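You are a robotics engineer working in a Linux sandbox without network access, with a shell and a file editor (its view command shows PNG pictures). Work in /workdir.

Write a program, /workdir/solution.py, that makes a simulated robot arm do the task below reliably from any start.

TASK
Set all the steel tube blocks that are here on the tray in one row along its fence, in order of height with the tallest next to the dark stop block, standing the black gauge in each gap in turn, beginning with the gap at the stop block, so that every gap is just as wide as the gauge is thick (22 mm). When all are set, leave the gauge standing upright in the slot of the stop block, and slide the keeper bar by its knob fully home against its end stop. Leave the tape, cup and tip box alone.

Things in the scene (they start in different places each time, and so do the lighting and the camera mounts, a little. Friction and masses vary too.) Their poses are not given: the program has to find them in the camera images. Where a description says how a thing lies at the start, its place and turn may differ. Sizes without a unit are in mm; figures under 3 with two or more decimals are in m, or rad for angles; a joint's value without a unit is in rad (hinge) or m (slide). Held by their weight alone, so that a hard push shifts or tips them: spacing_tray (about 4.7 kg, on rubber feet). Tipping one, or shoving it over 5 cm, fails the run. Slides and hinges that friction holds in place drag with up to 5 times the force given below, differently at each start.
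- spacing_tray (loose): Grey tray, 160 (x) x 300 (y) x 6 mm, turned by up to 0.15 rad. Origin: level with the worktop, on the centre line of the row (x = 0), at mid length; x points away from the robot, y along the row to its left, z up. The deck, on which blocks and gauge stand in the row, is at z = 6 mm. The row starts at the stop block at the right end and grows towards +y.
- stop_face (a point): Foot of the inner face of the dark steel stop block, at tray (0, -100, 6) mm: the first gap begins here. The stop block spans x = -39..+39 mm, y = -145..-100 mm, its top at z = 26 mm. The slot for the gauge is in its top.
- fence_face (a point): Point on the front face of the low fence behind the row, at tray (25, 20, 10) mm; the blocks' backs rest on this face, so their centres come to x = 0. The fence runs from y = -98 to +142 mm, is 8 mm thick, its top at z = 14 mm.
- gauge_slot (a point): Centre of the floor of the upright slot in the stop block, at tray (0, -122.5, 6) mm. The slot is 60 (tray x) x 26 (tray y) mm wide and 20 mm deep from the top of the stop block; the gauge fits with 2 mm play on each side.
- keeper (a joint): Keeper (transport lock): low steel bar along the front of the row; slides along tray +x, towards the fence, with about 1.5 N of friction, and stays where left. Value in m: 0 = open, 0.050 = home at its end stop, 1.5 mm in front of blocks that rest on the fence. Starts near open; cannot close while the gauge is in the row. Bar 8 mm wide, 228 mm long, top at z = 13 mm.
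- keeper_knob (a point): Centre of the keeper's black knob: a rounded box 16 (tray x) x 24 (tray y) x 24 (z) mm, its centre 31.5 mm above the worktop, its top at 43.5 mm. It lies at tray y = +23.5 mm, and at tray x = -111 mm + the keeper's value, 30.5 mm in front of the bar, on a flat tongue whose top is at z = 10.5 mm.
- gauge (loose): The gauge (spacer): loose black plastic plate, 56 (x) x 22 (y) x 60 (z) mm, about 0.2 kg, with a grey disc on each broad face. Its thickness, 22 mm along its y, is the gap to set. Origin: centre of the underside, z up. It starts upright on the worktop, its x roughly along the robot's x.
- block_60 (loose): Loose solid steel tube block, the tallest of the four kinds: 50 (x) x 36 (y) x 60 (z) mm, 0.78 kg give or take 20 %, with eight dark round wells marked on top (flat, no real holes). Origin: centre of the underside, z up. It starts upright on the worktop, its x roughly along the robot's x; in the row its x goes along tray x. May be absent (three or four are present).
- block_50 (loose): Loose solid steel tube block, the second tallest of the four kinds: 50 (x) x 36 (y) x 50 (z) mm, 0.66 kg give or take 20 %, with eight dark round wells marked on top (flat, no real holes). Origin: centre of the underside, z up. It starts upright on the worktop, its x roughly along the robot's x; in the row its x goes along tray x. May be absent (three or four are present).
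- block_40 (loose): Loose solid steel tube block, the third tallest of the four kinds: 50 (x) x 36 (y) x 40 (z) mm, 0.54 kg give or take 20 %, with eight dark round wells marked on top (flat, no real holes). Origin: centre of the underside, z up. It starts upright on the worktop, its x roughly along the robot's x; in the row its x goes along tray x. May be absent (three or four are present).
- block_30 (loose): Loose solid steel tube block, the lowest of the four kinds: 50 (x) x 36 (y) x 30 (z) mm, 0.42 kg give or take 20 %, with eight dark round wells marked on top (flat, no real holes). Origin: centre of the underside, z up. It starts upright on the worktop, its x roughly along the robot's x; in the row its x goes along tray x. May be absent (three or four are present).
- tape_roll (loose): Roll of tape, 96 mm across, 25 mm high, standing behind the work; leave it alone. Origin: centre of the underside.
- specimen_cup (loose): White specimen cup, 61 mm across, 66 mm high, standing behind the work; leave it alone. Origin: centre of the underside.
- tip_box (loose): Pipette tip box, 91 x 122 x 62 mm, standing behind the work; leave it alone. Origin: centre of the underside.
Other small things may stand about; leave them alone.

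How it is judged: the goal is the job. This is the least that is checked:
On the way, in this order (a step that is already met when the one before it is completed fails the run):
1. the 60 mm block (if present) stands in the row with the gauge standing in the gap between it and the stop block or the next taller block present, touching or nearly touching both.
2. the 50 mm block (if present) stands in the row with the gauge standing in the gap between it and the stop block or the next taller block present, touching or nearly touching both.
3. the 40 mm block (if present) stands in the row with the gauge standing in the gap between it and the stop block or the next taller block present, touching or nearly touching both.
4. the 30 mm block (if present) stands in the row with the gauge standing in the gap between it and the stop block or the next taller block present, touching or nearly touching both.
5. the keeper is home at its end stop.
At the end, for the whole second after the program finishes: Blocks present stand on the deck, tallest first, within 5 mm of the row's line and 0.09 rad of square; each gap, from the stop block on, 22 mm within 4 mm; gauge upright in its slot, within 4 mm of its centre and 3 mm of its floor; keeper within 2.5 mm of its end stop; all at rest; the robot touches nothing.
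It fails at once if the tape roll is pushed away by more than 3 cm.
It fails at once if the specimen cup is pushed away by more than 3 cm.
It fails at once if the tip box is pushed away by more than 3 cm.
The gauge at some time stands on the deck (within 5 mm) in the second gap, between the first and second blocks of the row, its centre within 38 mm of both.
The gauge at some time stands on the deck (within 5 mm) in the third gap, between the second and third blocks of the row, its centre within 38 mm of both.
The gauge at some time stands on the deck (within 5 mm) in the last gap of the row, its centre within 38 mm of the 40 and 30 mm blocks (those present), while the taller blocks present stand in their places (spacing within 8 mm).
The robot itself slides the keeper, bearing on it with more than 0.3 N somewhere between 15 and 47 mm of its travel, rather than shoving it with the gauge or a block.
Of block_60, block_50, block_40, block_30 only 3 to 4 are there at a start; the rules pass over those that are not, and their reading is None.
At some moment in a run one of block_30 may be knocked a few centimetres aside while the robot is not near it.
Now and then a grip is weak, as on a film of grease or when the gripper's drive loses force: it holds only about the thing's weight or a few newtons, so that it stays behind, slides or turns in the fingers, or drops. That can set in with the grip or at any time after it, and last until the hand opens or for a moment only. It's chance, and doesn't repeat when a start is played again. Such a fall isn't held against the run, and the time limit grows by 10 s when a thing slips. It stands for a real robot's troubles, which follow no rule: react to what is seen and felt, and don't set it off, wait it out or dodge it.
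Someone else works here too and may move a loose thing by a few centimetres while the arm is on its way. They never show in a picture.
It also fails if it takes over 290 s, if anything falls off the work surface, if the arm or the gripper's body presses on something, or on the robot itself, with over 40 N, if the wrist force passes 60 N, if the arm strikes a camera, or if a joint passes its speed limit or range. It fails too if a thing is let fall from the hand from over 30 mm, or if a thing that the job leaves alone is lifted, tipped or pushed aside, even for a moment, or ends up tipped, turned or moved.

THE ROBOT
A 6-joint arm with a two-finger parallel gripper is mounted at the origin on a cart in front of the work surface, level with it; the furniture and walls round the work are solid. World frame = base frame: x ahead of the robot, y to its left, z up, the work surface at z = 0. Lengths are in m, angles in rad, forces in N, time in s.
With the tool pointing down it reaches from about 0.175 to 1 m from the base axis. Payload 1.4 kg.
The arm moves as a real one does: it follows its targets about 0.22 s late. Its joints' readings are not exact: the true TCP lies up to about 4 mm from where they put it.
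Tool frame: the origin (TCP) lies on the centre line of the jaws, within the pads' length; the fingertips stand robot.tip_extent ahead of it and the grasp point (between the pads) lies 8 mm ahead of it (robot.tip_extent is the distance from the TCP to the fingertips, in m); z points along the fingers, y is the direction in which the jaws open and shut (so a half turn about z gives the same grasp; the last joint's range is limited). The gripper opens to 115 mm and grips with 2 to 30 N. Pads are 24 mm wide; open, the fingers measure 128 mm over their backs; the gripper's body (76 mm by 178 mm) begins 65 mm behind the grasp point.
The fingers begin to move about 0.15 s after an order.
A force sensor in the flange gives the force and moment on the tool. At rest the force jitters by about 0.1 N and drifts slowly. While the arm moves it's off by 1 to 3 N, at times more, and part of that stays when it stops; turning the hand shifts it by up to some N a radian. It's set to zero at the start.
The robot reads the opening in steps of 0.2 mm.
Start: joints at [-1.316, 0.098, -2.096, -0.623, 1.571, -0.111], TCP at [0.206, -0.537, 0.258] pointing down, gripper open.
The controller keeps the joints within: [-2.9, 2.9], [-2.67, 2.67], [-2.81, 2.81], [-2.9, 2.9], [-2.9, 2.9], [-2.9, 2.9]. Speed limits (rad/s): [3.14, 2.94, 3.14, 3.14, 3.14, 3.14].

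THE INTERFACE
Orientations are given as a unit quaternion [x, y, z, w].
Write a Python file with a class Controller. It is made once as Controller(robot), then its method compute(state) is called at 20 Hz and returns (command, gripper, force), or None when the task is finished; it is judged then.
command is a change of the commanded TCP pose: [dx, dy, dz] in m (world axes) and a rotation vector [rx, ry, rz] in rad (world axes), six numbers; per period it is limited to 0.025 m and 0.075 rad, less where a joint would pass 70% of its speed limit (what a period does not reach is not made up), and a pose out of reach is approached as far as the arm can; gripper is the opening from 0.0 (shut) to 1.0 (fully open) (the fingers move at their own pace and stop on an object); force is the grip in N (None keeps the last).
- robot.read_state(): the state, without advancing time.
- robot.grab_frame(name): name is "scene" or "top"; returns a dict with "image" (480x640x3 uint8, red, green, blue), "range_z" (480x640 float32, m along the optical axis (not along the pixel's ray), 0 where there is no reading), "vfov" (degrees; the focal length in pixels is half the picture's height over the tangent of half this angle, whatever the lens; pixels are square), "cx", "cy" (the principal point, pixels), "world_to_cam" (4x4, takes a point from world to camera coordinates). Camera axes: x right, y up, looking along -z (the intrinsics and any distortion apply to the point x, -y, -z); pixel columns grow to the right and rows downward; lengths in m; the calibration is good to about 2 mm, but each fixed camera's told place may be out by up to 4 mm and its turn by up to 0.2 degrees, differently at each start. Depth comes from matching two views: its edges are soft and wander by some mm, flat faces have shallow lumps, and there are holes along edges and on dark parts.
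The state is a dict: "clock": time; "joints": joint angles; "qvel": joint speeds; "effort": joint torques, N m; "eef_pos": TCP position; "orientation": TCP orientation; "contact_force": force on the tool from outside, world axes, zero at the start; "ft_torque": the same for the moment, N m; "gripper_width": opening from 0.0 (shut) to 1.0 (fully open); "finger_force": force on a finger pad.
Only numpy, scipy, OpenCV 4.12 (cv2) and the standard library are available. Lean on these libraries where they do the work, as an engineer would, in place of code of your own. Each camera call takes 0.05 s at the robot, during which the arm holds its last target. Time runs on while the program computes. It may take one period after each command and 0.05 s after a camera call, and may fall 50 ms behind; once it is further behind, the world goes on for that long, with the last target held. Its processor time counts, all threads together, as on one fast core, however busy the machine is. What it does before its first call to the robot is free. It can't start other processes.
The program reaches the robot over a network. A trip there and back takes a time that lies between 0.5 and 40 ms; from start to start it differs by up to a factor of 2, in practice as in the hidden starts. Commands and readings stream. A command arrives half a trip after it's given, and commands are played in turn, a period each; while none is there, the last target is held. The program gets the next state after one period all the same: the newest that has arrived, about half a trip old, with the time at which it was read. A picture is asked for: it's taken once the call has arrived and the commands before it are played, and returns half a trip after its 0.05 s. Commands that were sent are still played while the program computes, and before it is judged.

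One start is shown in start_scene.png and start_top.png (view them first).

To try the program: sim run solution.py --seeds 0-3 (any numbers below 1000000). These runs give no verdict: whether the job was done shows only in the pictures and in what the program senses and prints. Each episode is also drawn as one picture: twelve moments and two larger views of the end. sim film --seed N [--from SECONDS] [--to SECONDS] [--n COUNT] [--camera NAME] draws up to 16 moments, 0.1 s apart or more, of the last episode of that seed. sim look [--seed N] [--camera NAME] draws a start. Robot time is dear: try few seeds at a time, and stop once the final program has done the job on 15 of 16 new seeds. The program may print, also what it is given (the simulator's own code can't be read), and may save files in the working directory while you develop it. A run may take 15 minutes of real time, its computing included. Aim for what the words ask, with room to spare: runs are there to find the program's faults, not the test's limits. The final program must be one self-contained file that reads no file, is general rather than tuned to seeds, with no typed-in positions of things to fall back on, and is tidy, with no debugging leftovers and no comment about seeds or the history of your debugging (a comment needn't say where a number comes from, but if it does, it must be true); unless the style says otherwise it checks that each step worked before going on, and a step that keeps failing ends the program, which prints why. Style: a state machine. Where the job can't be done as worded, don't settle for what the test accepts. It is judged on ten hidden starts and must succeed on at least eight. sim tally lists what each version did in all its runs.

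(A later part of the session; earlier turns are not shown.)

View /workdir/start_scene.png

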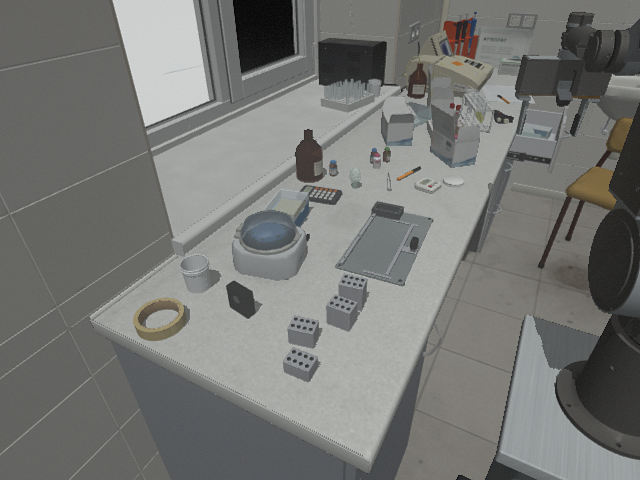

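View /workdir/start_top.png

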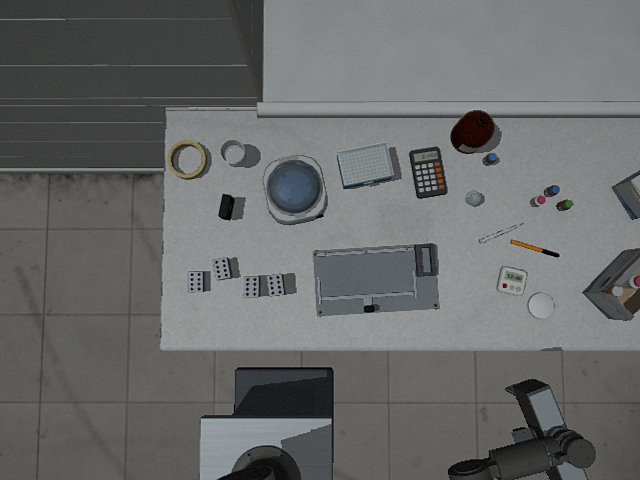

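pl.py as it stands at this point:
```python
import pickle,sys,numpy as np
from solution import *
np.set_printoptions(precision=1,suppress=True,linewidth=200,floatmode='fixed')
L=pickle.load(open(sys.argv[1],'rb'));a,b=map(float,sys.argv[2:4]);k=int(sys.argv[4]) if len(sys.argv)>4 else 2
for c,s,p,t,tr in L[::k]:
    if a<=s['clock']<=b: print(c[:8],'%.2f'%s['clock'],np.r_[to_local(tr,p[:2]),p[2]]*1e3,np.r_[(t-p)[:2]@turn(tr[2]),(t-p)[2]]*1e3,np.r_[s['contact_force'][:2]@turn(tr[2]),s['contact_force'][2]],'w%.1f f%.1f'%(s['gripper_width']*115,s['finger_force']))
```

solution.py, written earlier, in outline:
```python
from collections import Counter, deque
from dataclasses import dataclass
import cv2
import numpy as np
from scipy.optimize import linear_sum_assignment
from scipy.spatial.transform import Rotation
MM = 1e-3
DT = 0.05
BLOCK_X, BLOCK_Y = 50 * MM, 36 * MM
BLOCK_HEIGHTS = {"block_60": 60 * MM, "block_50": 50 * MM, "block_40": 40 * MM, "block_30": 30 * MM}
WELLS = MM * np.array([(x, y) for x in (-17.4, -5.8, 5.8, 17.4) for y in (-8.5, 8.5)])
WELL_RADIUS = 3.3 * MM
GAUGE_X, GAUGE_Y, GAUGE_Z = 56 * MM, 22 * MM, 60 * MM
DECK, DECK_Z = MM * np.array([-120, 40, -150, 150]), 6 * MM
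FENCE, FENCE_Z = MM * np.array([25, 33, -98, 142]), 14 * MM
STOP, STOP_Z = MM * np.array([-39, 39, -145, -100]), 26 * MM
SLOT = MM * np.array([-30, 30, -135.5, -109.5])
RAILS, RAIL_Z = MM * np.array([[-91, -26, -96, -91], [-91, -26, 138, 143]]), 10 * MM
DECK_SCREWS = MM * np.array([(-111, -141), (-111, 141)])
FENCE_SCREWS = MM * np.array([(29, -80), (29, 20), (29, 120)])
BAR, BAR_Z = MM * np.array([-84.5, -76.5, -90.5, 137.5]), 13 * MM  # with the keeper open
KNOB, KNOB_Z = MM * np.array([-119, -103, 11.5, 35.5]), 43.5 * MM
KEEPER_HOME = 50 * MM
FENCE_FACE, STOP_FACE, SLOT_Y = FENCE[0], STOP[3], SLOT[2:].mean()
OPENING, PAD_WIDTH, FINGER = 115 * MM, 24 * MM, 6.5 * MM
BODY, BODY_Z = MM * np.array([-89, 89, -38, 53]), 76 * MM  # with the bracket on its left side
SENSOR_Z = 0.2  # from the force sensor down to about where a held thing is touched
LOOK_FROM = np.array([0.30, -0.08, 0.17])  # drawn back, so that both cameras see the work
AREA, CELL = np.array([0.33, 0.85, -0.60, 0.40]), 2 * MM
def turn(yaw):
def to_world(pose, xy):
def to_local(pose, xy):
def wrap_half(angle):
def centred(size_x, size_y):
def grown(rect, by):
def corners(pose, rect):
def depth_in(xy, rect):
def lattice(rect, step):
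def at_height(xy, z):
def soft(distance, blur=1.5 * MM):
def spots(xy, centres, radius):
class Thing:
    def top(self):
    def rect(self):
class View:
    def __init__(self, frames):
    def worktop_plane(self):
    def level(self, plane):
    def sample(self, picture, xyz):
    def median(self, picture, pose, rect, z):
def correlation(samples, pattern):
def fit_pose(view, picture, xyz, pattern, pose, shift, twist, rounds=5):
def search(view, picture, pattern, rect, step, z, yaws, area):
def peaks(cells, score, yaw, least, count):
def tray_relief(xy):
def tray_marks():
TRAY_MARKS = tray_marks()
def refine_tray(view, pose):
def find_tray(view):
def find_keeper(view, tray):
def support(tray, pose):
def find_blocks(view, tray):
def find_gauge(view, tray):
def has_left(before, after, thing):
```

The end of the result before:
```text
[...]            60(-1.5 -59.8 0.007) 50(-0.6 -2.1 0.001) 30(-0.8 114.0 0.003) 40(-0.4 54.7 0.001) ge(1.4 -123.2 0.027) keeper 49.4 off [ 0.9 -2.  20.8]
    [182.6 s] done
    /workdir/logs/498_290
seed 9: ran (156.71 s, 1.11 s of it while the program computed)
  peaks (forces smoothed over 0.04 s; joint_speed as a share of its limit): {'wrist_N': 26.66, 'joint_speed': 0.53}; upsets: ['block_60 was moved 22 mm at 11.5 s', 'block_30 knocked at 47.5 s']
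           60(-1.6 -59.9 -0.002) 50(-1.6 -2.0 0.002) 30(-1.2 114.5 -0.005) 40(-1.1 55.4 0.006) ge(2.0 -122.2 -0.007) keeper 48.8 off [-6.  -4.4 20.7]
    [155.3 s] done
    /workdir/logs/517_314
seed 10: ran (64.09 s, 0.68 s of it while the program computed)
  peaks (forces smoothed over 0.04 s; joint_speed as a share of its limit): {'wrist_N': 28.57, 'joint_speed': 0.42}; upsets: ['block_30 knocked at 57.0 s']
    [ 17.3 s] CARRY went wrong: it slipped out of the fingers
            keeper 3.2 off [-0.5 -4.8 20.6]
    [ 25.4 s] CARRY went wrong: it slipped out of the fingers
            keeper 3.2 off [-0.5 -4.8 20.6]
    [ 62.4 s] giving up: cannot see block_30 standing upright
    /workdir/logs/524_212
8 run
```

```bash
cd /workdir; grep -A22 -E "^seed (8|10):" out.txt | cut -c1-150; python3 pl.py logs/524_212.log 15.5 18 2;python3 pl.py logs/524_212.log 23.5 26 2; ls pics; cat > fr.py <<'E'
import pickle,glob,numpy as np,cv2
from solution import *
def frames(n): return sum([pickle.load(open(f,'rb')) for f in sorted(glob.glob('logs/%s.fr*'%n))],[])
def views(n):
    F=frames(n);T=[f for f in F if f[1]=='top'];pl=None
    for i in range(0,len(T),3):
        v=View([f[2] for f in T[i:i+3]]);pl=v.worktop_plane() if pl is None else pl
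        yield T[i][0],v.level(pl),T[i][2]['image']
E
python3 - <<'E'
import sys;sys.path.insert(0,'/workdir')
from fr import *
o=[]
for n in('536_255','524_212'):
    t,v,im=list(views(n))[-1];o.append(cv2.resize(im[140:400,130:460,::-1],None,fx=2.5,fy=2.5,interpolation=cv2.INTER_CUBIC))
cv2.imwrite('a.png',np.hstack(o))
E
```

View /workdir/a.png

```text
seed 8: ran (184.1 s, 1.43 s of it while the program computed)
  peaks (forces smoothed over 0.04 s; joint_speed as a share of its limit): {'wrist_N': 22.61, 'joint_speed': 0.46}; upsets: ['block_60 was moved 16 m
  printed:
            keeper 5.6 off [ 0.  0. 19.]
    [  0.8 s] touch off on the tray
            keeper 5.6 off [ 0.8 -2.  20.8]
    [ 10.2 s] stand the gauge in the gap for block_60
           ge(-2.5 -90.0 0.023) keeper 5.6 off [ 0.7 -2.  20.8]
    [ 29.1 s] set block_60 against the gauge
           60(-11.4 -61.0 0.007) ge(-2.6 -90.0 0.016) keeper 5.6 off [ 0.6 -2.  20.8]
    [ 45.1 s] set block_60 against the gauge
           60(-1.1 -59.3 0.001) ge(-2.6 -90.0 0.016) keeper 5.6 off [-0.6 -2.1 20.8]
    [ 58.5 s] stand the gauge in the gap for block_50
           60(-1.8 -59.3 0.001) ge(-3.3 -29.4 0.012) keeper 5.6 off [ 0.9 -2.  20.8]
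    [ 73.8 s] set block_50 against the gauge
           60(-1.7 -59.8 0.001) 50(-0.3 -1.4 0.003) ge(-2.9 -30.7 -0.008) keeper 5.6 off [ 0.7 -2.  20.8]
    [ 89.7 s] stand the gauge in the gap for block_40
           60(-1.7 -59.7 0.001) 50(-0.7 -1.5 0.001) ge(-2.8 28.6 0.010) keeper 5.6 off [ 0.9 -2.  20.8]
    [104.0 s] set block_40 against the gauge
           60(-1.7 -59.8 0.001) 50(-0.7 -2.1 0.001) 40(-0.5 56.6 -0.003) ge(-2.9 27.3 0.022) keeper 5.6 off [ 0.8 -2.  20.8]
    [117.4 s] stand the gauge in the gap for block_30
           60(-1.7 -59.8 0.001) 50(-0.7 -2.1 0.001) 40(-0.5 56.1 -0.010) ge(-3.2 86.5 -0.001) keeper 5.6 off [ 1.  -2.  20.8]
    [131.2 s] set block_30 against the gauge
--
seed 10: ran (64.09 s, 0.68 s of it while the program computed)
  peaks (forces smoothed over 0.04 s; joint_speed as a share of its limit): {'wrist_N': 28.57, 'joint_speed': 0.42}; upsets: ['block_30 knocked at 57.
  printed:
            keeper 3.2 off [ 0.  0. 19.]
    [  0.8 s] touch off on the tray
            keeper 3.2 off [-0.5 -4.8 20.6]
    [ 10.7 s] stand the gauge in the gap for block_60
    [ 17.3 s] CARRY went wrong: it slipped out of the fingers
            keeper 3.2 off [-0.5 -4.8 20.6]
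    [ 20.6 s] stand the gauge in the gap for block_60
    [ 25.4 s] CARRY went wrong: it slipped out of the fingers
            keeper 3.2 off [-0.5 -4.8 20.6]
    [ 28.7 s] stand the gauge in the gap for block_60
           ge(-2.8 -89.5 -0.009) keeper 3.2 off [-0.4 -4.8 20.6]
    [ 47.0 s] set block_60 against the gauge
    [ 62.4 s] giving up: cannot see block_30 standing upright
    /workdir/logs/524_212
seed 3 drawn, picture: /workdir/pics/film_33_3.png
seed 4 drawn, picture: /workdir/pics/film_33_4.png
seed 5 drawn, picture: /workdir/pics/film_33_5.png
seed 6 drawn, picture: /workdir/pics/film_33_6.png
seed 7 drawn, picture: /workdir/pics/film_33_7.png
seed 8 drawn, picture: /workdir/pics/film_33_8.png
PICK 15.58 [130.9 399.7  57.0] [-0.1  0.1 -7.1] [ 0.1 -0.6  0.5] w77.9 f0.0
PICK 15.68 [130.8 399.7  54.5] [ 0.0  0.1 -7.4] [-0.8 -0.5  0.6] w77.9 f0.0
PICK 15.78 [130.7 399.7  51.5] [ 0.1  0.2 -7.3] [ 0.1 -0.9  0.1] w77.9 f0.0
PICK 15.88 [130.5 399.6  48.6] [ 0.3  0.2 -7.2] [ 0.1 -0.9 -0.1] w77.9 f0.0
PICK 15.98 [130.5 399.6  45.7] [ 0.4  0.2 -5.7] [-0.7 -0.6  0.8] w77.9 f0.0
PICK 16.08 [130.6 399.6  43.1] [ 0.2  0.2 -3.1] [ 0.2 -0.7  0.8] w77.9 f0.0
PICK 16.18 [130.6 399.6  41.0] [ 0.2  0.2 -1.0] [-0.3 -0.9  0.2] w77.9 f0.0
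PICK 16.28 [130.6 399.7  40.2] [ 0.2  0.2 -0.2] [ 0.1 -0.4  0.0] w77.9 f0.0
PICK 16.38 [130.8 399.7  40.3] [-0.0  0.1 -0.3] [ 0.0 -0.5  0.2] w77.9 f0.0
PICK 16.48 [130.9 399.7  40.4] [-0.1  0.1 -0.4] [-0.1 -0.1 -0.1] w75.4 f0.0
PICK 16.58 [131.1 399.8  40.5] [-0.2  0.0 -0.5] [ 0.4 -0.0  0.2] w62.1 f0.1
PICK 16.68 [131.1 399.8  40.6] [-0.3  0.0 -0.6] [-0.4 -0.6  1.2] w55.9 f20.0
CARRY 16.78 [131.1 399.8  40.6] [-0.3  0.0  2.6] [-1.1 -0.5  1.9] w55.9 f20.0
CARRY 16.88 [131.1 399.8  40.6] [-0.3  0.0 11.7] [-0.0 -0.5  1.0] w55.9 f12.2
CARRY 16.98 [130.5 399.6  40.9] [ 0.3  0.2 21.2] [ 0.1 -0.7 -1.5] w55.9 f12.0
CARRY 17.08 [130.2 399.5  46.0] [ 0.6  0.3 25.9] [-0.0 -0.3 -1.4] w55.9 f12.0
CARRY 17.18 [130.6 399.7  55.8] [ 0.2  0.2 25.9] [-0.3 -0.6 -0.2] w55.7 f12.0
RECOVER 17.28 [131.3 399.8  66.9] [-0.3 -0.1 -5.5] [-1.5  0.0  0.4] w32.2 f0.0
RECOVER 17.38 [132.3 400.1  74.3] [ -1.3  -0.3 -13.0] [ 0.1 -0.7  1.8] w5.8 f0.0
RECOVER 17.48 [132.0 400.0  69.6] [-1.0 -0.2 -8.2] [ 0.6 -0.3  0.2] w0.6 f0.0
RECOVER 17.58 [130.7 399.7  62.6] [ 0.3  0.1 -0.6] [ 0.5 -0.3 -1.0] w0.4 f0.0
RECOVER 17.68 [130.5 399.6  60.4] [0.5 0.1 7.8] [-0.5 -0.5  0.1] w0.4 f0.0
RECOVER 17.78 [130.7 399.7  60.9] [ 0.4  0.1 16.4] [-0.3  0.0 -0.2] w0.4 f0.0
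RECOVER 17.88 [130.5 399.6  64.2] [ 0.5  0.1 19.2] [-0.3 -0.8 -0.7] w0.4 f0.0
SURVEY 17.98 [130.7 399.7  71.7] [ 0.2 -0.0 12.3] [ 1.2 -0.7 -0.1] w0.4 f0.0
PICK 23.50 [125.1 395.6  63.8] [ 0.0  0.2 -3.8] [-0.4 -0.2  0.3] w77.9 f0.0
PICK 23.60 [125.1 395.6  62.3] [ 0.1  0.2 -3.8] [ 0.1 -0.3  0.4] w77.9 f0.0
PICK 23.70 [125.1 395.7  60.9] [-0.0  0.1 -3.9] [ 0.2  0.4 -0.1] w77.9 f0.0
PICK 23.80 [125.2 395.7  59.5] [-0.1  0.1 -5.3] [-0.1 -0.0  0.0] w77.9 f0.0
PICK 23.90 [125.2 395.7  58.0] [-0.1  0.1 -6.5] [ 0.2 -0.2  0.4] w77.9 f0.0
PICK 24.00 [125.3 395.7  55.9] [-0.1  0.1 -7.2] [-0.3 -0.3  0.3] w77.9 f0.0
PICK 24.10 [125.2 395.7  53.3] [-0.1  0.1 -7.3] [ 0.3 -0.7  0.7] w77.9 f0.0
PICK 24.20 [125.1 395.7  50.4] [-0.0  0.1 -4.4] [-0.5 -0.4  0.1] w77.9 f0.0
PICK 24.30 [125.0 395.6  47.8] [ 0.1  0.2 -1.8] [ 0.4 -0.9  0.5] w77.9 f0.0
PICK 24.40 [125.0 395.6  46.4] [ 0.2  0.2 -0.4] [-0.4 -0.5  0.3] w77.9 f0.0
PICK 24.50 [125.1 395.7  46.2] [ 0.0  0.1 -0.2] [-0.4 -0.6  0.3] w77.9 f0.0
PICK 24.60 [125.2 395.7  46.4] [-0.1  0.1 -0.4] [-0.3 -0.4  0.3] w77.9 f0.0
PICK 24.70 [125.3 395.7  46.4] [-0.2  0.1 -0.4] [ 1.1 -0.4  0.1] w69.4 f1.4
PICK 24.80 [125.4 395.8  46.6] [-0.3 -0.0 -0.6] [-0.0  0.7  0.3] w55.9 f20.0
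CARRY 24.90 [125.4 395.8  46.6] [-0.3 -0.0  0.1] [-0.7 -0.3  1.1] w55.9 f20.0
CARRY 25.00 [125.4 395.8  46.6] [-0.3 -0.0  6.8] [-0.8 -0.1  1.0] w55.9 f15.5
CARRY 25.10 [125.3 395.8  46.6] [-0.2  0.0 16.6] [0.3 0.2 0.2] w55.9 f12.2
CARRY 25.20 [124.5 395.6  48.7] [ 0.7  0.2 24.3] [-1.2 -0.6 -2.2] w55.9 f12.2
CARRY 25.30 [124.7 395.6  56.6] [ 0.5  0.2 26.2] [-0.5 -0.4 -2.2] w55.7 f12.2
RECOVER 25.40 [125.4 395.8  67.5] [-0.3 -0.1 -5.5] [-0.4 -0.8 -0.6] w30.1 f0.0
RECOVER 25.50 [126.6 396.1  75.4] [ -1.5  -0.4 -13.4] [-0.2 -0.7  2.0] w5.0 f0.0
RECOVER 25.60 [126.4 396.0  70.7] [-1.3 -0.3 -8.7] [ 0.4 -1.3  0.1] w0.6 f0.0
RECOVER 25.70 [125.0 395.7  63.5] [ 0.1  0.0 -0.9] [-1.5 -0.5 -0.2] w0.4 f0.0
RECOVER 25.80 [124.5 395.5  61.0] [0.6 0.2 7.6] [-0.6 -0.9  0.1] w0.4 f0.0
RECOVER 25.90 [124.6 395.6  61.4] [ 0.5  0.1 16.0] [-0.2 -0.7 -0.3] w0.4 f0.0
RECOVER 26.00 [124.5 395.5  64.7] [ 0.6  0.2 18.7] [ 0.2 -0.4 -0.3] w0.4 f0.0
film_22_0.png
film_25_0.png
film_25_1.png
film_25_2.png
film_33_10.png
film_33_3.png
film_33_4.png
film_33_5.png
film_33_6.png
film_33_7.png
film_33_8.png
film_33_9.png
film_9_0.png
```

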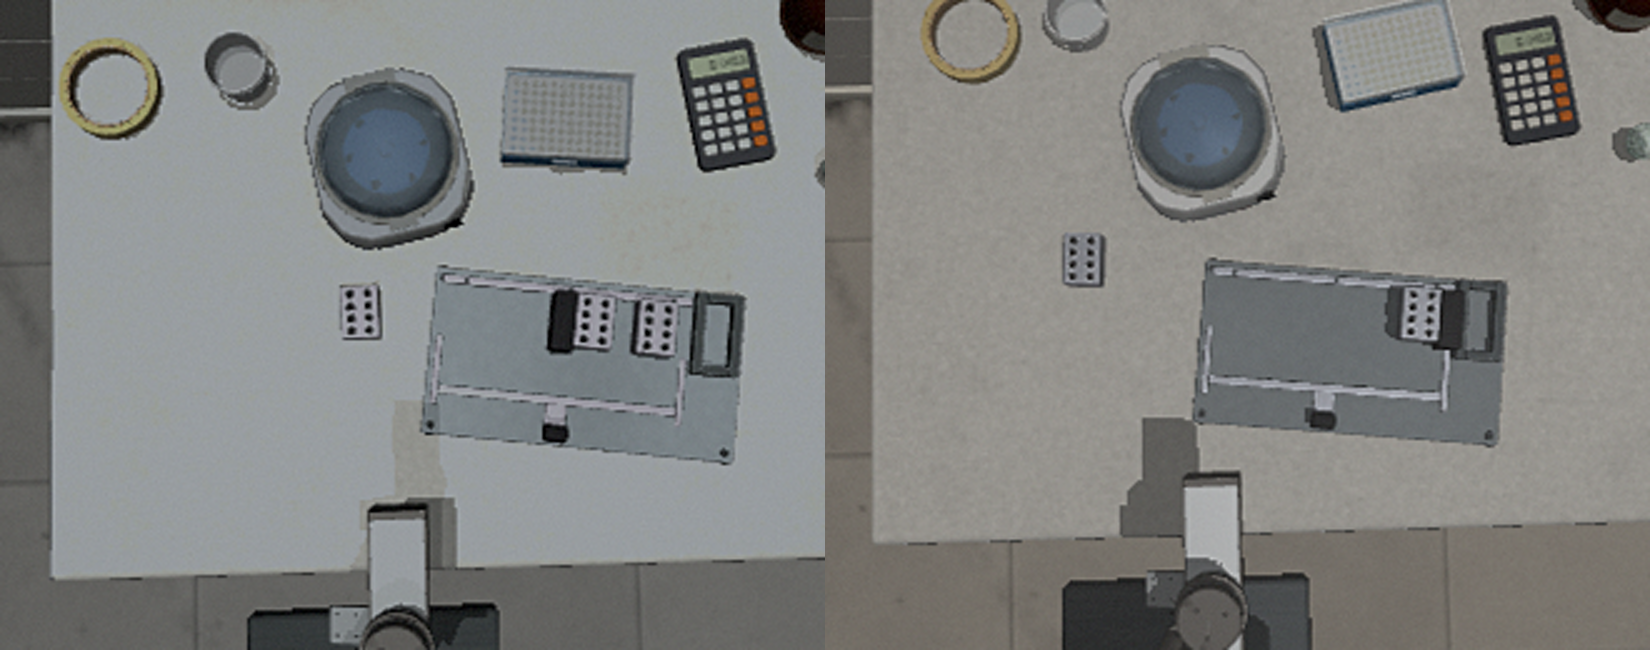

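```bash
cd /workdir; sim film --seed 10 --from 55.5 --to 59.5 --n 12 --camera scene; python3 pl.py logs/498_290.log 38 42 2
```

View /workdir/pics/film_33_10.png

```text
picture: /workdir/pics/part_0_10.png
SET_IN_R 38.01 [ -2.0 -55.3  60.4] [ 0.0 -0.2 -4.8] [-1.2  1.8 -7.2] w49.9 f30.0
SET_IN_R 38.11 [ -2.1 -55.4  58.4] [ 0.1 -0.1 -4.7] [-1.2  2.0 -6.9] w49.9 f30.0
SET_IN_R 38.21 [ -2.1 -55.4  56.5] [ 0.1 -0.1 -4.7] [-1.1  1.5 -7.9] w49.9 f30.0
SET_IN_R 38.31 [ -2.0 -55.5  54.8] [ 0.0  0.0 -4.8] [-1.8  2.3 -7.1] w49.9 f30.0
SET_IN_R 38.41 [ -2.0 -55.6  53.0] [ 0.0  0.1 -4.0] [-1.0  1.3 -6.6] w49.9 f30.0
SET_IN_R 38.51 [ -2.0 -55.6  51.2] [-0.0  0.1 -2.2] [-0.8  1.6 -8.1] w49.9 f30.0
SET_IN_R 38.61 [ -2.1 -55.5  49.7] [ 0.1  0.0 -0.7] [-1.2  1.9 -7.3] w49.9 f30.0
SET_IN_R 38.71 [ -2.1 -55.5  49.2] [ 0.1  0.0 -0.2] [-1.4  1.5 -7.7] w49.9 f30.0
SET_IN_R 38.81 [ -2.0 -55.6  49.3] [-0.0  0.1 -0.3] [-1.1  1.8 -7.1] w49.9 f30.0
SET_IN_R 38.91 [ -1.9 -55.7  49.3] [-0.1 -0.4 -0.3] [-1.3  1.7 -7.1] w49.9 f30.0
SET_IN_R 39.01 [ -1.9 -55.7  49.4] [-0.1 -1.0 -0.4] [-1.4  1.8 -7.2] w49.9 f30.0
SET_IN_R 39.11 [ -1.9 -56.1  49.3] [-0.1 -1.1 -0.3] [-1.1  2.0 -7.1] w49.9 f30.0
SET_IN_R 39.21 [ -1.9 -56.6  49.3] [-0.1 -0.8 -0.3] [-1.7  2.0 -7.5] w49.9 f30.0
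SET_IN_R 39.31 [ -1.8 -57.2  49.3] [-0.2 -0.6 -0.3] [-1.3  1.6 -7.6] w49.9 f30.0
SET_IN_R 39.41 [ -1.9 -57.5  49.3] [-0.1 -0.5 -0.3] [-1.4  1.7 -7.3] w49.9 f30.0
SET_IN_R 39.51 [ -1.9 -57.7  49.2] [-0.1 -0.6 -0.2] [-1.2  1.9 -7.7] w49.9 f30.0
SET_IN_R 39.61 [ -1.9 -58.0  49.2] [-0.1 -0.6 -0.2] [-1.3  1.8 -7.7] w49.9 f30.0
SET_IN_R 39.71 [ -2.0 -58.3  49.2] [-0.0 -0.6 -0.2] [-1.6  1.8 -7.7] w49.9 f30.0
SET_IN_R 39.81 [ -2.0 -58.6  49.1] [-0.0 -0.6 -0.1] [-1.8  1.6 -7.5] w49.9 f30.0
SET_IN_R 39.91 [ -2.0 -58.9  49.1] [-0.0 -0.7 -0.1] [-1.5  2.0 -8.1] w49.9 f30.0
SET_IN_R 40.01 [ -2.0 -59.2  49.1] [-0.0 -0.7 -0.1] [-1.3  1.7 -7.6] w49.9 f30.0
SET_IN_R 40.11 [ -2.0 -59.5  49.1] [-0.0 -0.7 -0.1] [-1.0  1.8 -7.6] w49.9 f30.0
SET_IN_R 40.21 [ -2.0 -59.7  49.1] [-0.0 -0.7 -0.1] [-1.0  1.6 -7.3] w49.9 f30.0
SET_IN_R 40.31 [ -2.0 -59.9  49.0] [-0.0  0.0 -0.0] [-0.8  2.9 -7.5] w49.9 f30.0
SET_IN_R 40.41 [ -2.0 -59.9  48.9] [0.5 0.1 0.1] [-1.0  3.8 -7.4] w49.9 f30.0
SET_IN_R 40.51 [ -2.0 -59.9  48.9] [1.0 0.1 0.1] [-1.1  3.7 -7.0] w49.9 f30.0
SET_IN_R 40.61 [ -1.9 -59.9  48.9] [1.4 0.1 0.1] [-1.5  4.1 -7.2] w49.9 f30.0
SET_IN_R 40.71 [ -1.8 -60.0  48.8] [1.8 0.1 0.2] [-1.8  5.5 -7.4] w49.9 f30.0
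SET_IN_R 40.81 [ -1.4 -60.0  48.7] [1.9 0.1 0.3] [-1.6  5.0 -7.8] w49.9 f30.0
SET_IN_R 40.91 [ -0.7 -60.0  48.8] [1.7 0.1 0.2] [-1.7  5.2 -7.7] w49.9 f30.0
SET_IN_R 41.01 [ -0.0 -59.9  48.9] [-0.3  0.1  0.1] [-2.0  5.1 -7.3] w49.9 f30.0
SET_IN_R 41.11 [  0.1 -59.9  48.7] [-0.4  0.1 -0.3] [-5.0  5.5 -6.5] w49.9 f30.0
SET_IN_R 41.21 [  0.1 -59.9  48.7] [-0.4  0.1 -0.9] [-4.6  5.7 -6.3] w49.9 f30.0
SET_IN_R 41.31 [  0.1 -59.9  48.7] [-0.4  0.1 -1.5] [-5.0  5.9 -6.4] w49.9 f30.0
SET_IN_R 41.41 [  0.1 -59.9  48.4] [-0.4  0.0 -1.8] [-4.9  5.7 -6.5] w49.9 f30.0
SET_IN_R 41.51 [  0.1 -59.9  47.9] [-0.4  0.0 -1.9] [-4.7  5.3 -6.8] w49.9 f30.0
SET_IN_R 41.61 [  0.1 -59.9  47.3] [-0.4  0.0  0.6] [-5.8  6.6 -2.7] w49.9 f30.0
RELEASE 41.71 [  0.1 -59.9  47.3] [-0.4  0.1  0.7] [-9.8 10.6  5.0] w49.9 f30.0
RELEASE 41.81 [  0.1 -59.9  47.3] [-0.4  0.1  0.7] [-9.0  9.4  1.9] w49.9 f30.0
RELEASE 41.91 [  0.1 -59.9  47.3] [-0.4  0.0  0.6] [-5.8  6.5 -3.4] w49.9 f20.0
```

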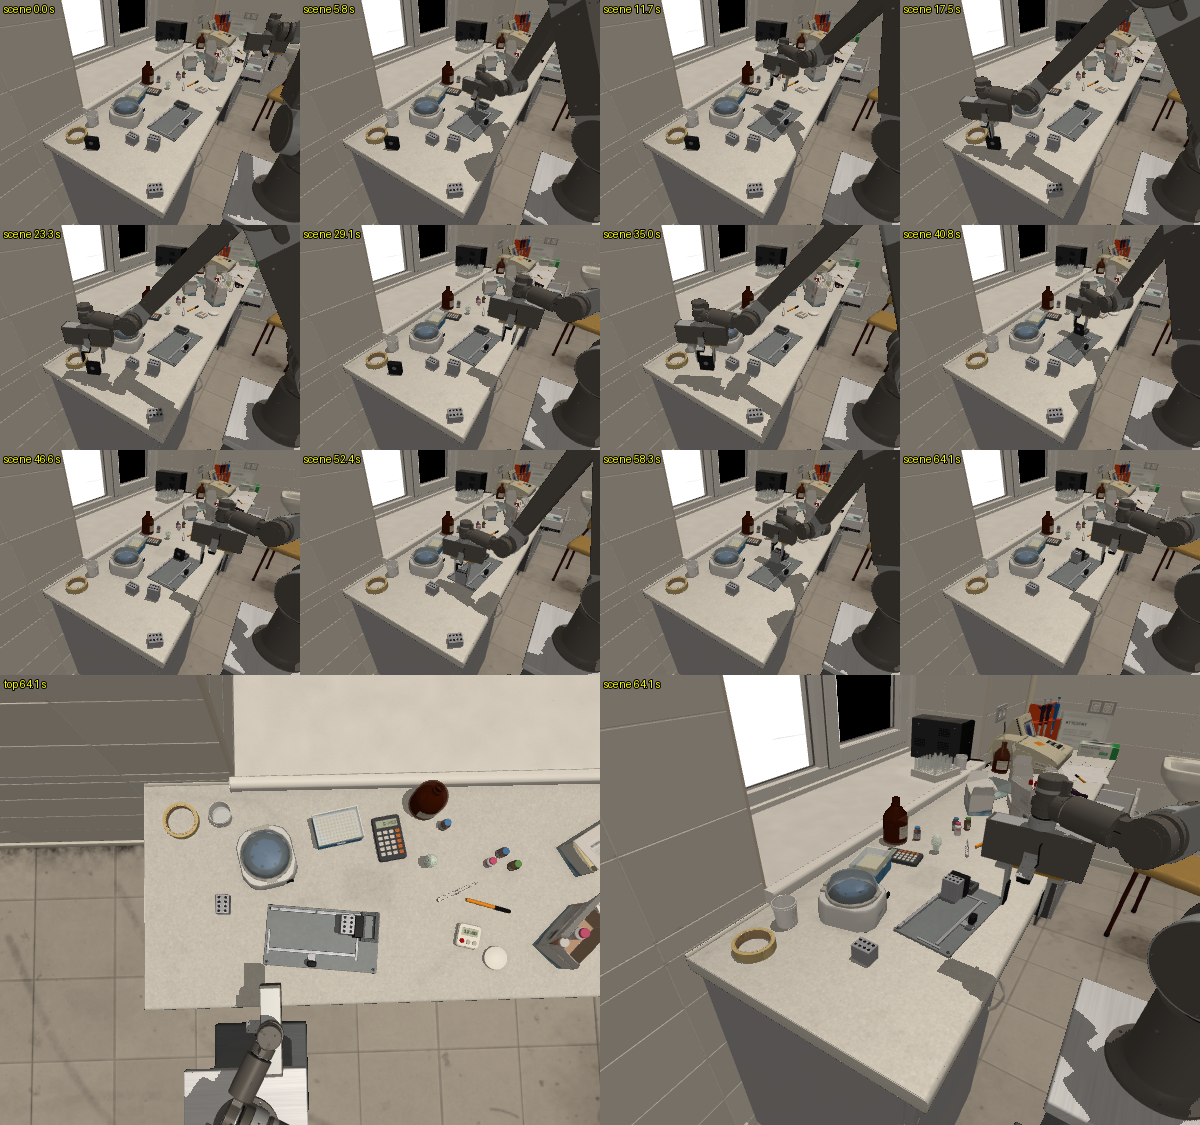

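View /workdir/pics/part_0_10.png

```bash
cd /workdir; python3 pl.py logs/498_290.log 41.6 43 1; python3 pl.py logs/498_290.log 48 56 3; sim film --seed 8 --from 41.2 --to 44.2 --n 12 --camera top; python3 - <<'E'
import sys;sys.path.insert(0,'/workdir')
from fr import *
o=[];tr=None
for t,v,im in list(views('498_290'))[:4]:
    if tr is None: tr=find_tray(v)[0]
    print(t,refine_tray(v,tr),[(to_local(tr,p[:2]),h) for p,h in find_blocks(v,tr)])
    o.append(v.sample(v.grey,at_height(to_world(tr,lattice(np.array([-.06,.06,-.16,0]),.0004)),.066))[::-1,::-1])
cv2.imwrite('a.png',np.hstack(o).clip(0,255).astype(np.uint8))
E
```

View /workdir/a.png

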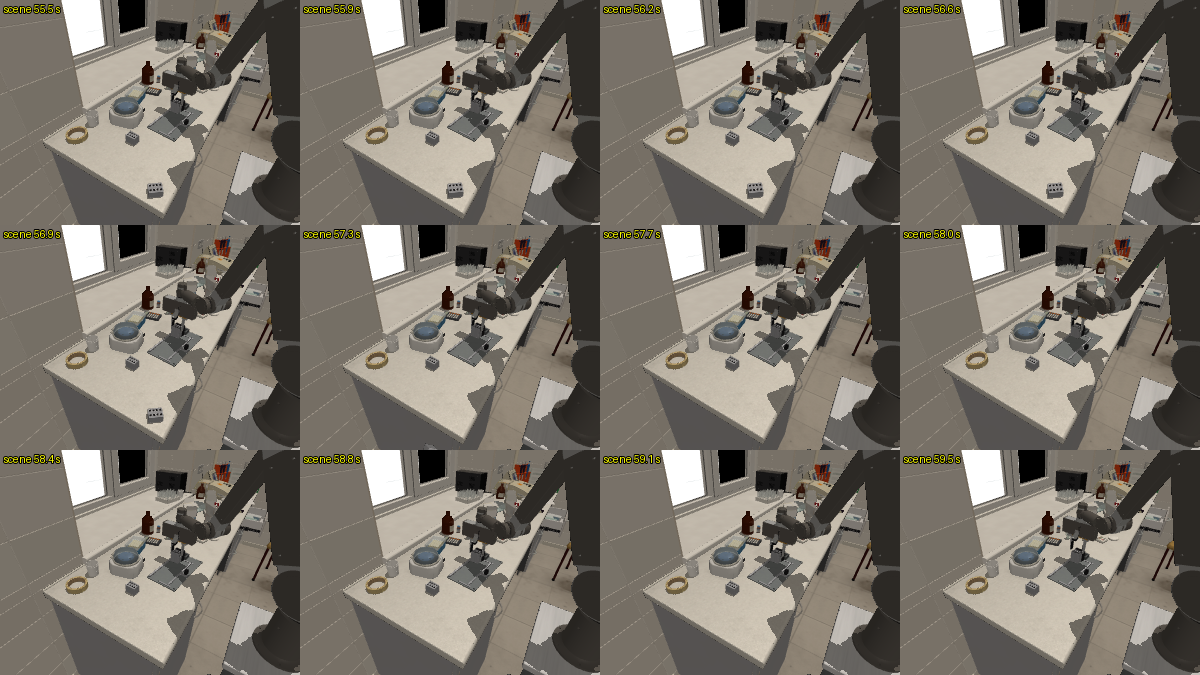

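```text
SET_IN_R 41.61 [  0.1 -59.9  47.3] [-0.4  0.0  0.6] [-5.8  6.6 -2.7] w49.9 f30.0
RELEASE 41.66 [  0.1 -59.9  47.3] [-0.4  0.1  0.7] [-10.0  10.7   4.6] w49.9 f30.0
RELEASE 41.71 [  0.1 -59.9  47.3] [-0.4  0.1  0.7] [-9.8 10.6  5.0] w49.9 f30.0
RELEASE 41.76 [  0.1 -59.9  47.2] [-0.4  0.1  0.7] [-9.5 10.2  4.9] w49.9 f30.0
RELEASE 41.81 [  0.1 -59.9  47.3] [-0.4  0.1  0.7] [-9.0  9.4  1.9] w49.9 f30.0
RELEASE 41.86 [  0.1 -59.9  47.3] [-0.4  0.1  0.6] [-6.8  7.7 -1.2] w49.9 f20.0
RELEASE 41.91 [  0.1 -59.9  47.3] [-0.4  0.0  0.6] [-5.8  6.5 -3.4] w49.9 f20.0
RELEASE 41.96 [  0.1 -59.9  47.3] [-0.4  0.0  0.6] [-5.2  6.1 -4.1] w49.9 f20.0
RELEASE 42.01 [  0.8 -60.6  48.3] [-1.1  0.7 -0.3] [-0.4  2.4 -0.3] w52.4 f0.0
RELEASE 42.06 [  1.5 -61.3  49.2] [-1.8  1.4 -1.3] [-1.4  1.7 -0.0] w58.4 f0.0
RELEASE 42.11 [  1.7 -61.6  49.7] [-2.0  1.7 -1.8] [-1.5  1.5  0.0] w62.1 f0.0
RELEASE 42.16 [  1.6 -61.5  49.8] [-1.9  1.7 -1.9] [-1.6  2.2 -0.0] w63.4 f0.0
RELEASE 42.21 [  1.4 -61.5  49.7] [-1.7  1.6 -1.8] [-1.3  1.9  0.2] w63.8 f0.0
RELEASE 42.26 [  1.2 -61.3  49.6] [-1.5  1.5 -1.7] [-1.6  1.3 -0.2] w64.0 f0.0
RELEASE 42.31 [  0.9 -61.1  49.3] [-1.2  1.3 -1.4] [-1.2  1.8 -0.1] w64.0 f0.0
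RELEASE 42.36 [  0.6 -60.8  49.0] [-0.9  1.0 -0.7] [-1.8  1.4  0.2] w64.0 f0.0
RELEASE 42.41 [  0.4 -60.6  48.8] [-0.7  0.7  1.2] [-1.3  1.8  0.2] w64.0 f0.0
RELEASE 42.46 [  0.2 -60.4  48.6] [-0.5  0.6  5.0] [-0.7  1.4  0.1] w64.0 f0.0
RELEASE 42.51 [  0.0 -60.3  48.5] [-0.3  0.4 10.7] [-0.9  0.9 -0.4] w64.0 f0.0
RELEASE 42.56 [ -0.2 -60.1  48.5] [-0.1  0.3 17.4] [-0.9  1.5 -0.0] w64.0 f0.0
RELEASE 42.61 [ -0.4 -59.9  49.3] [ 0.1  0.1 23.5] [-0.8  1.1 -0.8] w64.0 f0.0
RELEASE 42.66 [ -0.6 -59.7  51.1] [ 0.3 -0.2 27.3] [-1.1  2.0 -1.0] w64.0 f0.0
RELEASE 42.71 [ -0.8 -59.5  54.4] [ 0.5 -0.3 27.6] [-0.4  1.0  0.4] w64.0 f0.0
RELEASE 42.76 [ -0.7 -59.6  59.3] [ 0.4 -0.3 24.3] [-0.8  1.9 -0.5] w64.0 f0.0
RELEASE 42.81 [ -0.5 -59.8  65.3] [ 0.2 -0.0 18.7] [-2.5  0.2  0.4] w64.0 f0.0
SURVEY 42.86 [ -0.2 -60.1  71.5] [-0.2  0.4 12.5] [-0.9  2.1 -0.8] w64.0 f0.0
SURVEY 42.91 [ -0.0 -60.3  76.9] [-0.9  1.4  7.4] [-0.1  1.8  0.3] w64.0 f0.0
SURVEY 42.96 [  0.2 -60.5  80.8] [-2.3  3.5  4.1] [-0.7  1.9 -0.7] w64.0 f0.0
PICK 48.12 [-11.1 -61.4  62.3] [-0.4  0.4 -7.6] [-0.4  1.5  1.3] w72.1 f0.6
PICK 48.27 [-11.1 -61.4  58.2] [-0.3  0.4 -6.2] [0.2 1.2 1.4] w72.1 f0.7
PICK 48.42 [-11.3 -61.2  54.1] [-0.2  0.2 -2.1] [0.6 1.8 1.7] w72.1 f0.8
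PICK 48.57 [-11.4 -61.1  52.4] [-0.1  0.1 -0.4] [0.3 2.0 1.1] w72.1 f0.7
PICK 48.72 [-11.4 -61.1  52.3] [-0.1  0.1 -0.3] [-0.1  2.1  0.8] w72.1 f0.5
PICK 48.87 [-11.3 -61.2  52.3] [-0.1  0.2 -0.3] [0.4 1.6 0.8] w56.1 f0.6
CARRY 49.02 [-11.4 -61.2  52.3] [-0.0  0.2  0.4] [-2.6  4.1  3.8] w49.7 f30.0
CARRY 49.17 [-11.4 -61.2  52.3] [-0.0  0.2 12.0] [-2.7  3.9  4.3] w49.7 f30.0
CARRY 49.32 [-13.2 -59.5  53.3] [ 1.7 -1.5 25.8] [-1.0  2.2 -8.8] w49.7 f30.0
CARRY 49.47 [-13.0 -59.7  66.1] [ 1.6 -1.3 27.8] [ 0.4  1.8 -8.4] w49.7 f30.0
CARRY 49.62 [-11.9 -60.8  83.0] [ 0.5 -0.2 25.6] [ 0.2  1.3 -8.8] w49.7 f30.0
CARRY 49.77 [-11.6 -61.1  98.0] [ 0.1  0.1 22.3] [-0.4  1.8 -8.0] w49.7 f30.0
CARRY 49.92 [-11.4 -61.3 112.0] [-0.1  0.3  9.0] [-1.2  1.4 -4.7] w49.7 f30.0
CARRY 50.07 [-11.0 -61.6 119.9] [-0.4  0.6  1.1] [-0.7  1.5 -7.3] w49.7 f30.0
CARRY 50.22 [-11.6 -61.0 120.0] [1.4 0.8 1.0] [-1.4  1.3 -7.6] w49.7 f30.0
CARRY 50.37 [-11.6 -60.9 119.9] [8.3 4.6 1.1] [-1.7  1.7 -8.0] w49.7 f30.0
CARRY 50.52 [ -8.1 -59.3 121.3] [ 6.1  3.8 -0.3] [-0.9  1.6 -7.3] w49.7 f30.0
CARRY 50.67 [ -3.3 -57.0 122.1] [ 1.3  1.5 -1.1] [-1.2  1.7 -7.5] w49.7 f30.0
SET_IN_R 50.82 [ -2.3 -55.8 121.2] [ 0.3  0.3 -7.3] [-1.1  1.9 -7.4] w49.7 f30.0
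SET_IN_R 50.97 [ -1.9 -55.9 119.5] [ -0.1   0.4 -19.8] [-1.9  1.5 -7.6] w49.7 f30.0
SET_IN_R 51.12 [ -1.2 -56.6 110.5] [ -0.8   1.1 -25.0] [-1.5  2.4 -6.6] w49.7 f30.0
SET_IN_R 51.27 [ -2.2 -55.6  95.2] [  0.2   0.1 -23.2] [-0.3  2.1 -8.5] w49.7 f30.0
SET_IN_R 51.42 [ -2.2 -55.5  81.4] [  0.2   0.0 -13.3] [-1.0  2.4 -7.5] w49.7 f30.0
SET_IN_R 51.57 [ -2.4 -55.3  71.3] [ 0.4 -0.2 -6.0] [-1.1  1.7 -7.7] w49.7 f30.0
SET_IN_R 51.72 [ -2.0 -55.7  68.1] [-0.0  0.2 -5.6] [-0.7  2.0 -7.1] w49.7 f30.0
SET_IN_R 51.87 [ -1.8 -55.9  65.7] [-0.2  0.4 -6.0] [-0.9  2.3 -7.0] w49.7 f30.0
SET_IN_R 52.02 [ -1.8 -55.8  62.4] [-0.2  0.3 -5.6] [-1.0  2.0 -7.4] w49.7 f30.0
SET_IN_R 52.17 [ -1.8 -55.7  59.3] [-0.2  0.2 -4.3] [-0.9  1.3 -7.3] w49.7 f30.0
SET_IN_R 52.32 [ -2.0 -55.6  56.4] [-0.0  0.1 -1.4] [-1.0  1.5 -7.6] w49.7 f30.0
SET_IN_R 52.47 [ -2.0 -55.6  55.4] [-0.0  0.1 -0.4] [-1.4  2.1 -6.3] w49.7 f30.0
SET_IN_R 52.62 [ -1.9 -55.6  55.4] [-0.1 -0.2 -0.4] [-1.5  1.9 -6.9] w49.7 f30.0
SET_IN_R 52.77 [ -1.9 -55.6  55.4] [-0.1 -1.1 -0.4] [-1.4  2.3 -5.6] w49.7 f30.0
SET_IN_R 52.92 [ -1.8 -55.8  55.3] [-0.2 -1.5 -0.3] [-1.2  2.3 -4.5] w49.7 f30.0
SET_IN_R 53.07 [ -1.4 -56.5  55.3] [-0.6 -1.2 -0.3] [-0.9  2.0 -4.5] w49.7 f30.0
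SET_IN_R 53.22 [ -1.6 -57.3  55.3] [-0.4 -0.9 -0.3] [-0.4  2.1 -4.9] w49.7 f30.0
SET_IN_R 53.37 [ -1.7 -58.0  55.3] [-0.3 -0.7 -0.3] [-0.5  2.3 -4.5] w49.7 f30.0
SET_IN_R 53.52 [ -1.8 -58.5  55.3] [-0.2 -0.6 -0.3] [-0.7  2.9 -3.8] w49.7 f30.0
SET_IN_R 53.67 [ -1.8 -59.0  55.3] [-0.2 -0.6 -0.3] [-1.0  2.8 -3.5] w49.7 f30.0
SET_IN_R 53.82 [ -1.8 -59.4  55.3] [-0.2 -0.6 -0.3] [-1.2  2.7 -2.7] w49.7 f30.0
SET_IN_R 53.97 [ -1.8 -59.9  55.3] [-0.2 -0.6 -0.3] [-1.4  2.5 -2.3] w49.7 f30.0
SET_IN_R 54.12 [ -1.8 -60.3  55.3] [-0.2 -0.6 -0.3] [-1.3  2.6 -2.0] w49.7 f30.0
SET_IN_R 54.27 [ -1.8 -60.7  55.3] [ 0.3  0.3 -0.3] [-0.9  2.7 -1.7] w49.7 f30.0
SET_IN_R 54.42 [ -1.8 -60.8  55.3] [ 1.1  0.4 -0.3] [-1.4  3.1 -0.8] w49.7 f30.0
SET_IN_R 54.57 [ -1.6 -61.1  55.3] [ 1.6  0.7 -0.3] [-2.1  2.8 -0.7] w49.7 f30.0
SET_IN_R 54.72 [  0.2 -61.3  55.3] [-0.5  0.9 -0.6] [-2.8  2.7  0.0] w49.7 f30.0
SET_IN_R 54.87 [  0.5 -61.3  55.3] [-0.8  0.8 -1.4] [-2.4  2.0 -0.5] w49.7 f30.0
SET_IN_R 55.02 [  0.5 -61.2  55.2] [-0.8  0.8 -2.3] [-2.4  2.2  2.1] w49.7 f30.0
RELEASE 55.17 [  0.6 -61.3  55.2] [-0.9  0.9  0.6] [-4.4  5.2 10.0] w49.7 f30.0
RELEASE 55.32 [  0.5 -61.2  55.3] [-0.8  0.7  0.6] [-0.3  0.7  0.9] w49.9 f20.0
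RELEASE 55.47 [  0.0 -60.5  55.1] [-0.3  0.0  0.7] [-1.3  1.4  0.1] w52.4 f0.0
RELEASE 55.62 [ -0.4 -60.1  55.2] [ 0.1 -0.4  0.6] [-1.0  1.1 -0.0] w63.4 f0.0
RELEASE 55.77 [ -0.3 -60.2  55.6] [-0.0 -0.3  0.2] [-1.2  1.5 -0.3] w64.0 f0.0
RELEASE 55.92 [ -0.3 -60.2  55.7] [-0.0 -0.3  5.6] [-1.3  1.6 -0.2] w64.0 f0.0
picture: /workdir/pics/part_1_8.png
0.3 (array([ 0.498625, -0.29075 ,  0.08175 ]), np.float64(0.6756145380302986)) [(array([0.16337245, 0.47782291]), 0.048197098076343536), (array([0.00742058, 0.50891417]), 0.030143175274133682), (array([-0.01072982,  0.30130297]), 0.03986980766057968), (array([0.00696103, 0.38504754]), 0.05976555496454239)]
28.6833 (array([ 0.498625, -0.2905  ,  0.084   ]), np.float64(0.672916237228881)) [(array([0.16345746, 0.47787808]), 0.048668183386325836), (array([0.03114663, 0.54375026]), 0.027937443926930428), (array([-0.01082934,  0.30128415]), 0.040144722908735275), (array([0.01705867, 0.39755418]), 0.06018128618597984)]
44.6583 (array([ 0.49875, -0.2905 ,  0.084  ]), np.float64(0.6634687149631476)) [(array([0.16340379, 0.47787115]), 0.04832274466753006), (array([-0.01144274, -0.06098613]), 0.06107824766635895), (array([0.03113912, 0.54363014]), 0.028294676914811134), (array([-0.0107459 ,  0.30116805]), 0.04032742604613304)]
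58.0667 (array([ 0.49875, -0.2905 ,  0.084  ]), np.float64(0.6642829209551451)) [(array([0.16336626, 0.47774603]), 0.04908106476068497), (array([-0.00114598, -0.05931119]), 0.06046806001663208), (array([0.03112773, 0.54354331]), 0.02905898168683052), (array([-0.0108286,  0.3012917]), 0.040204182267189026)]
```

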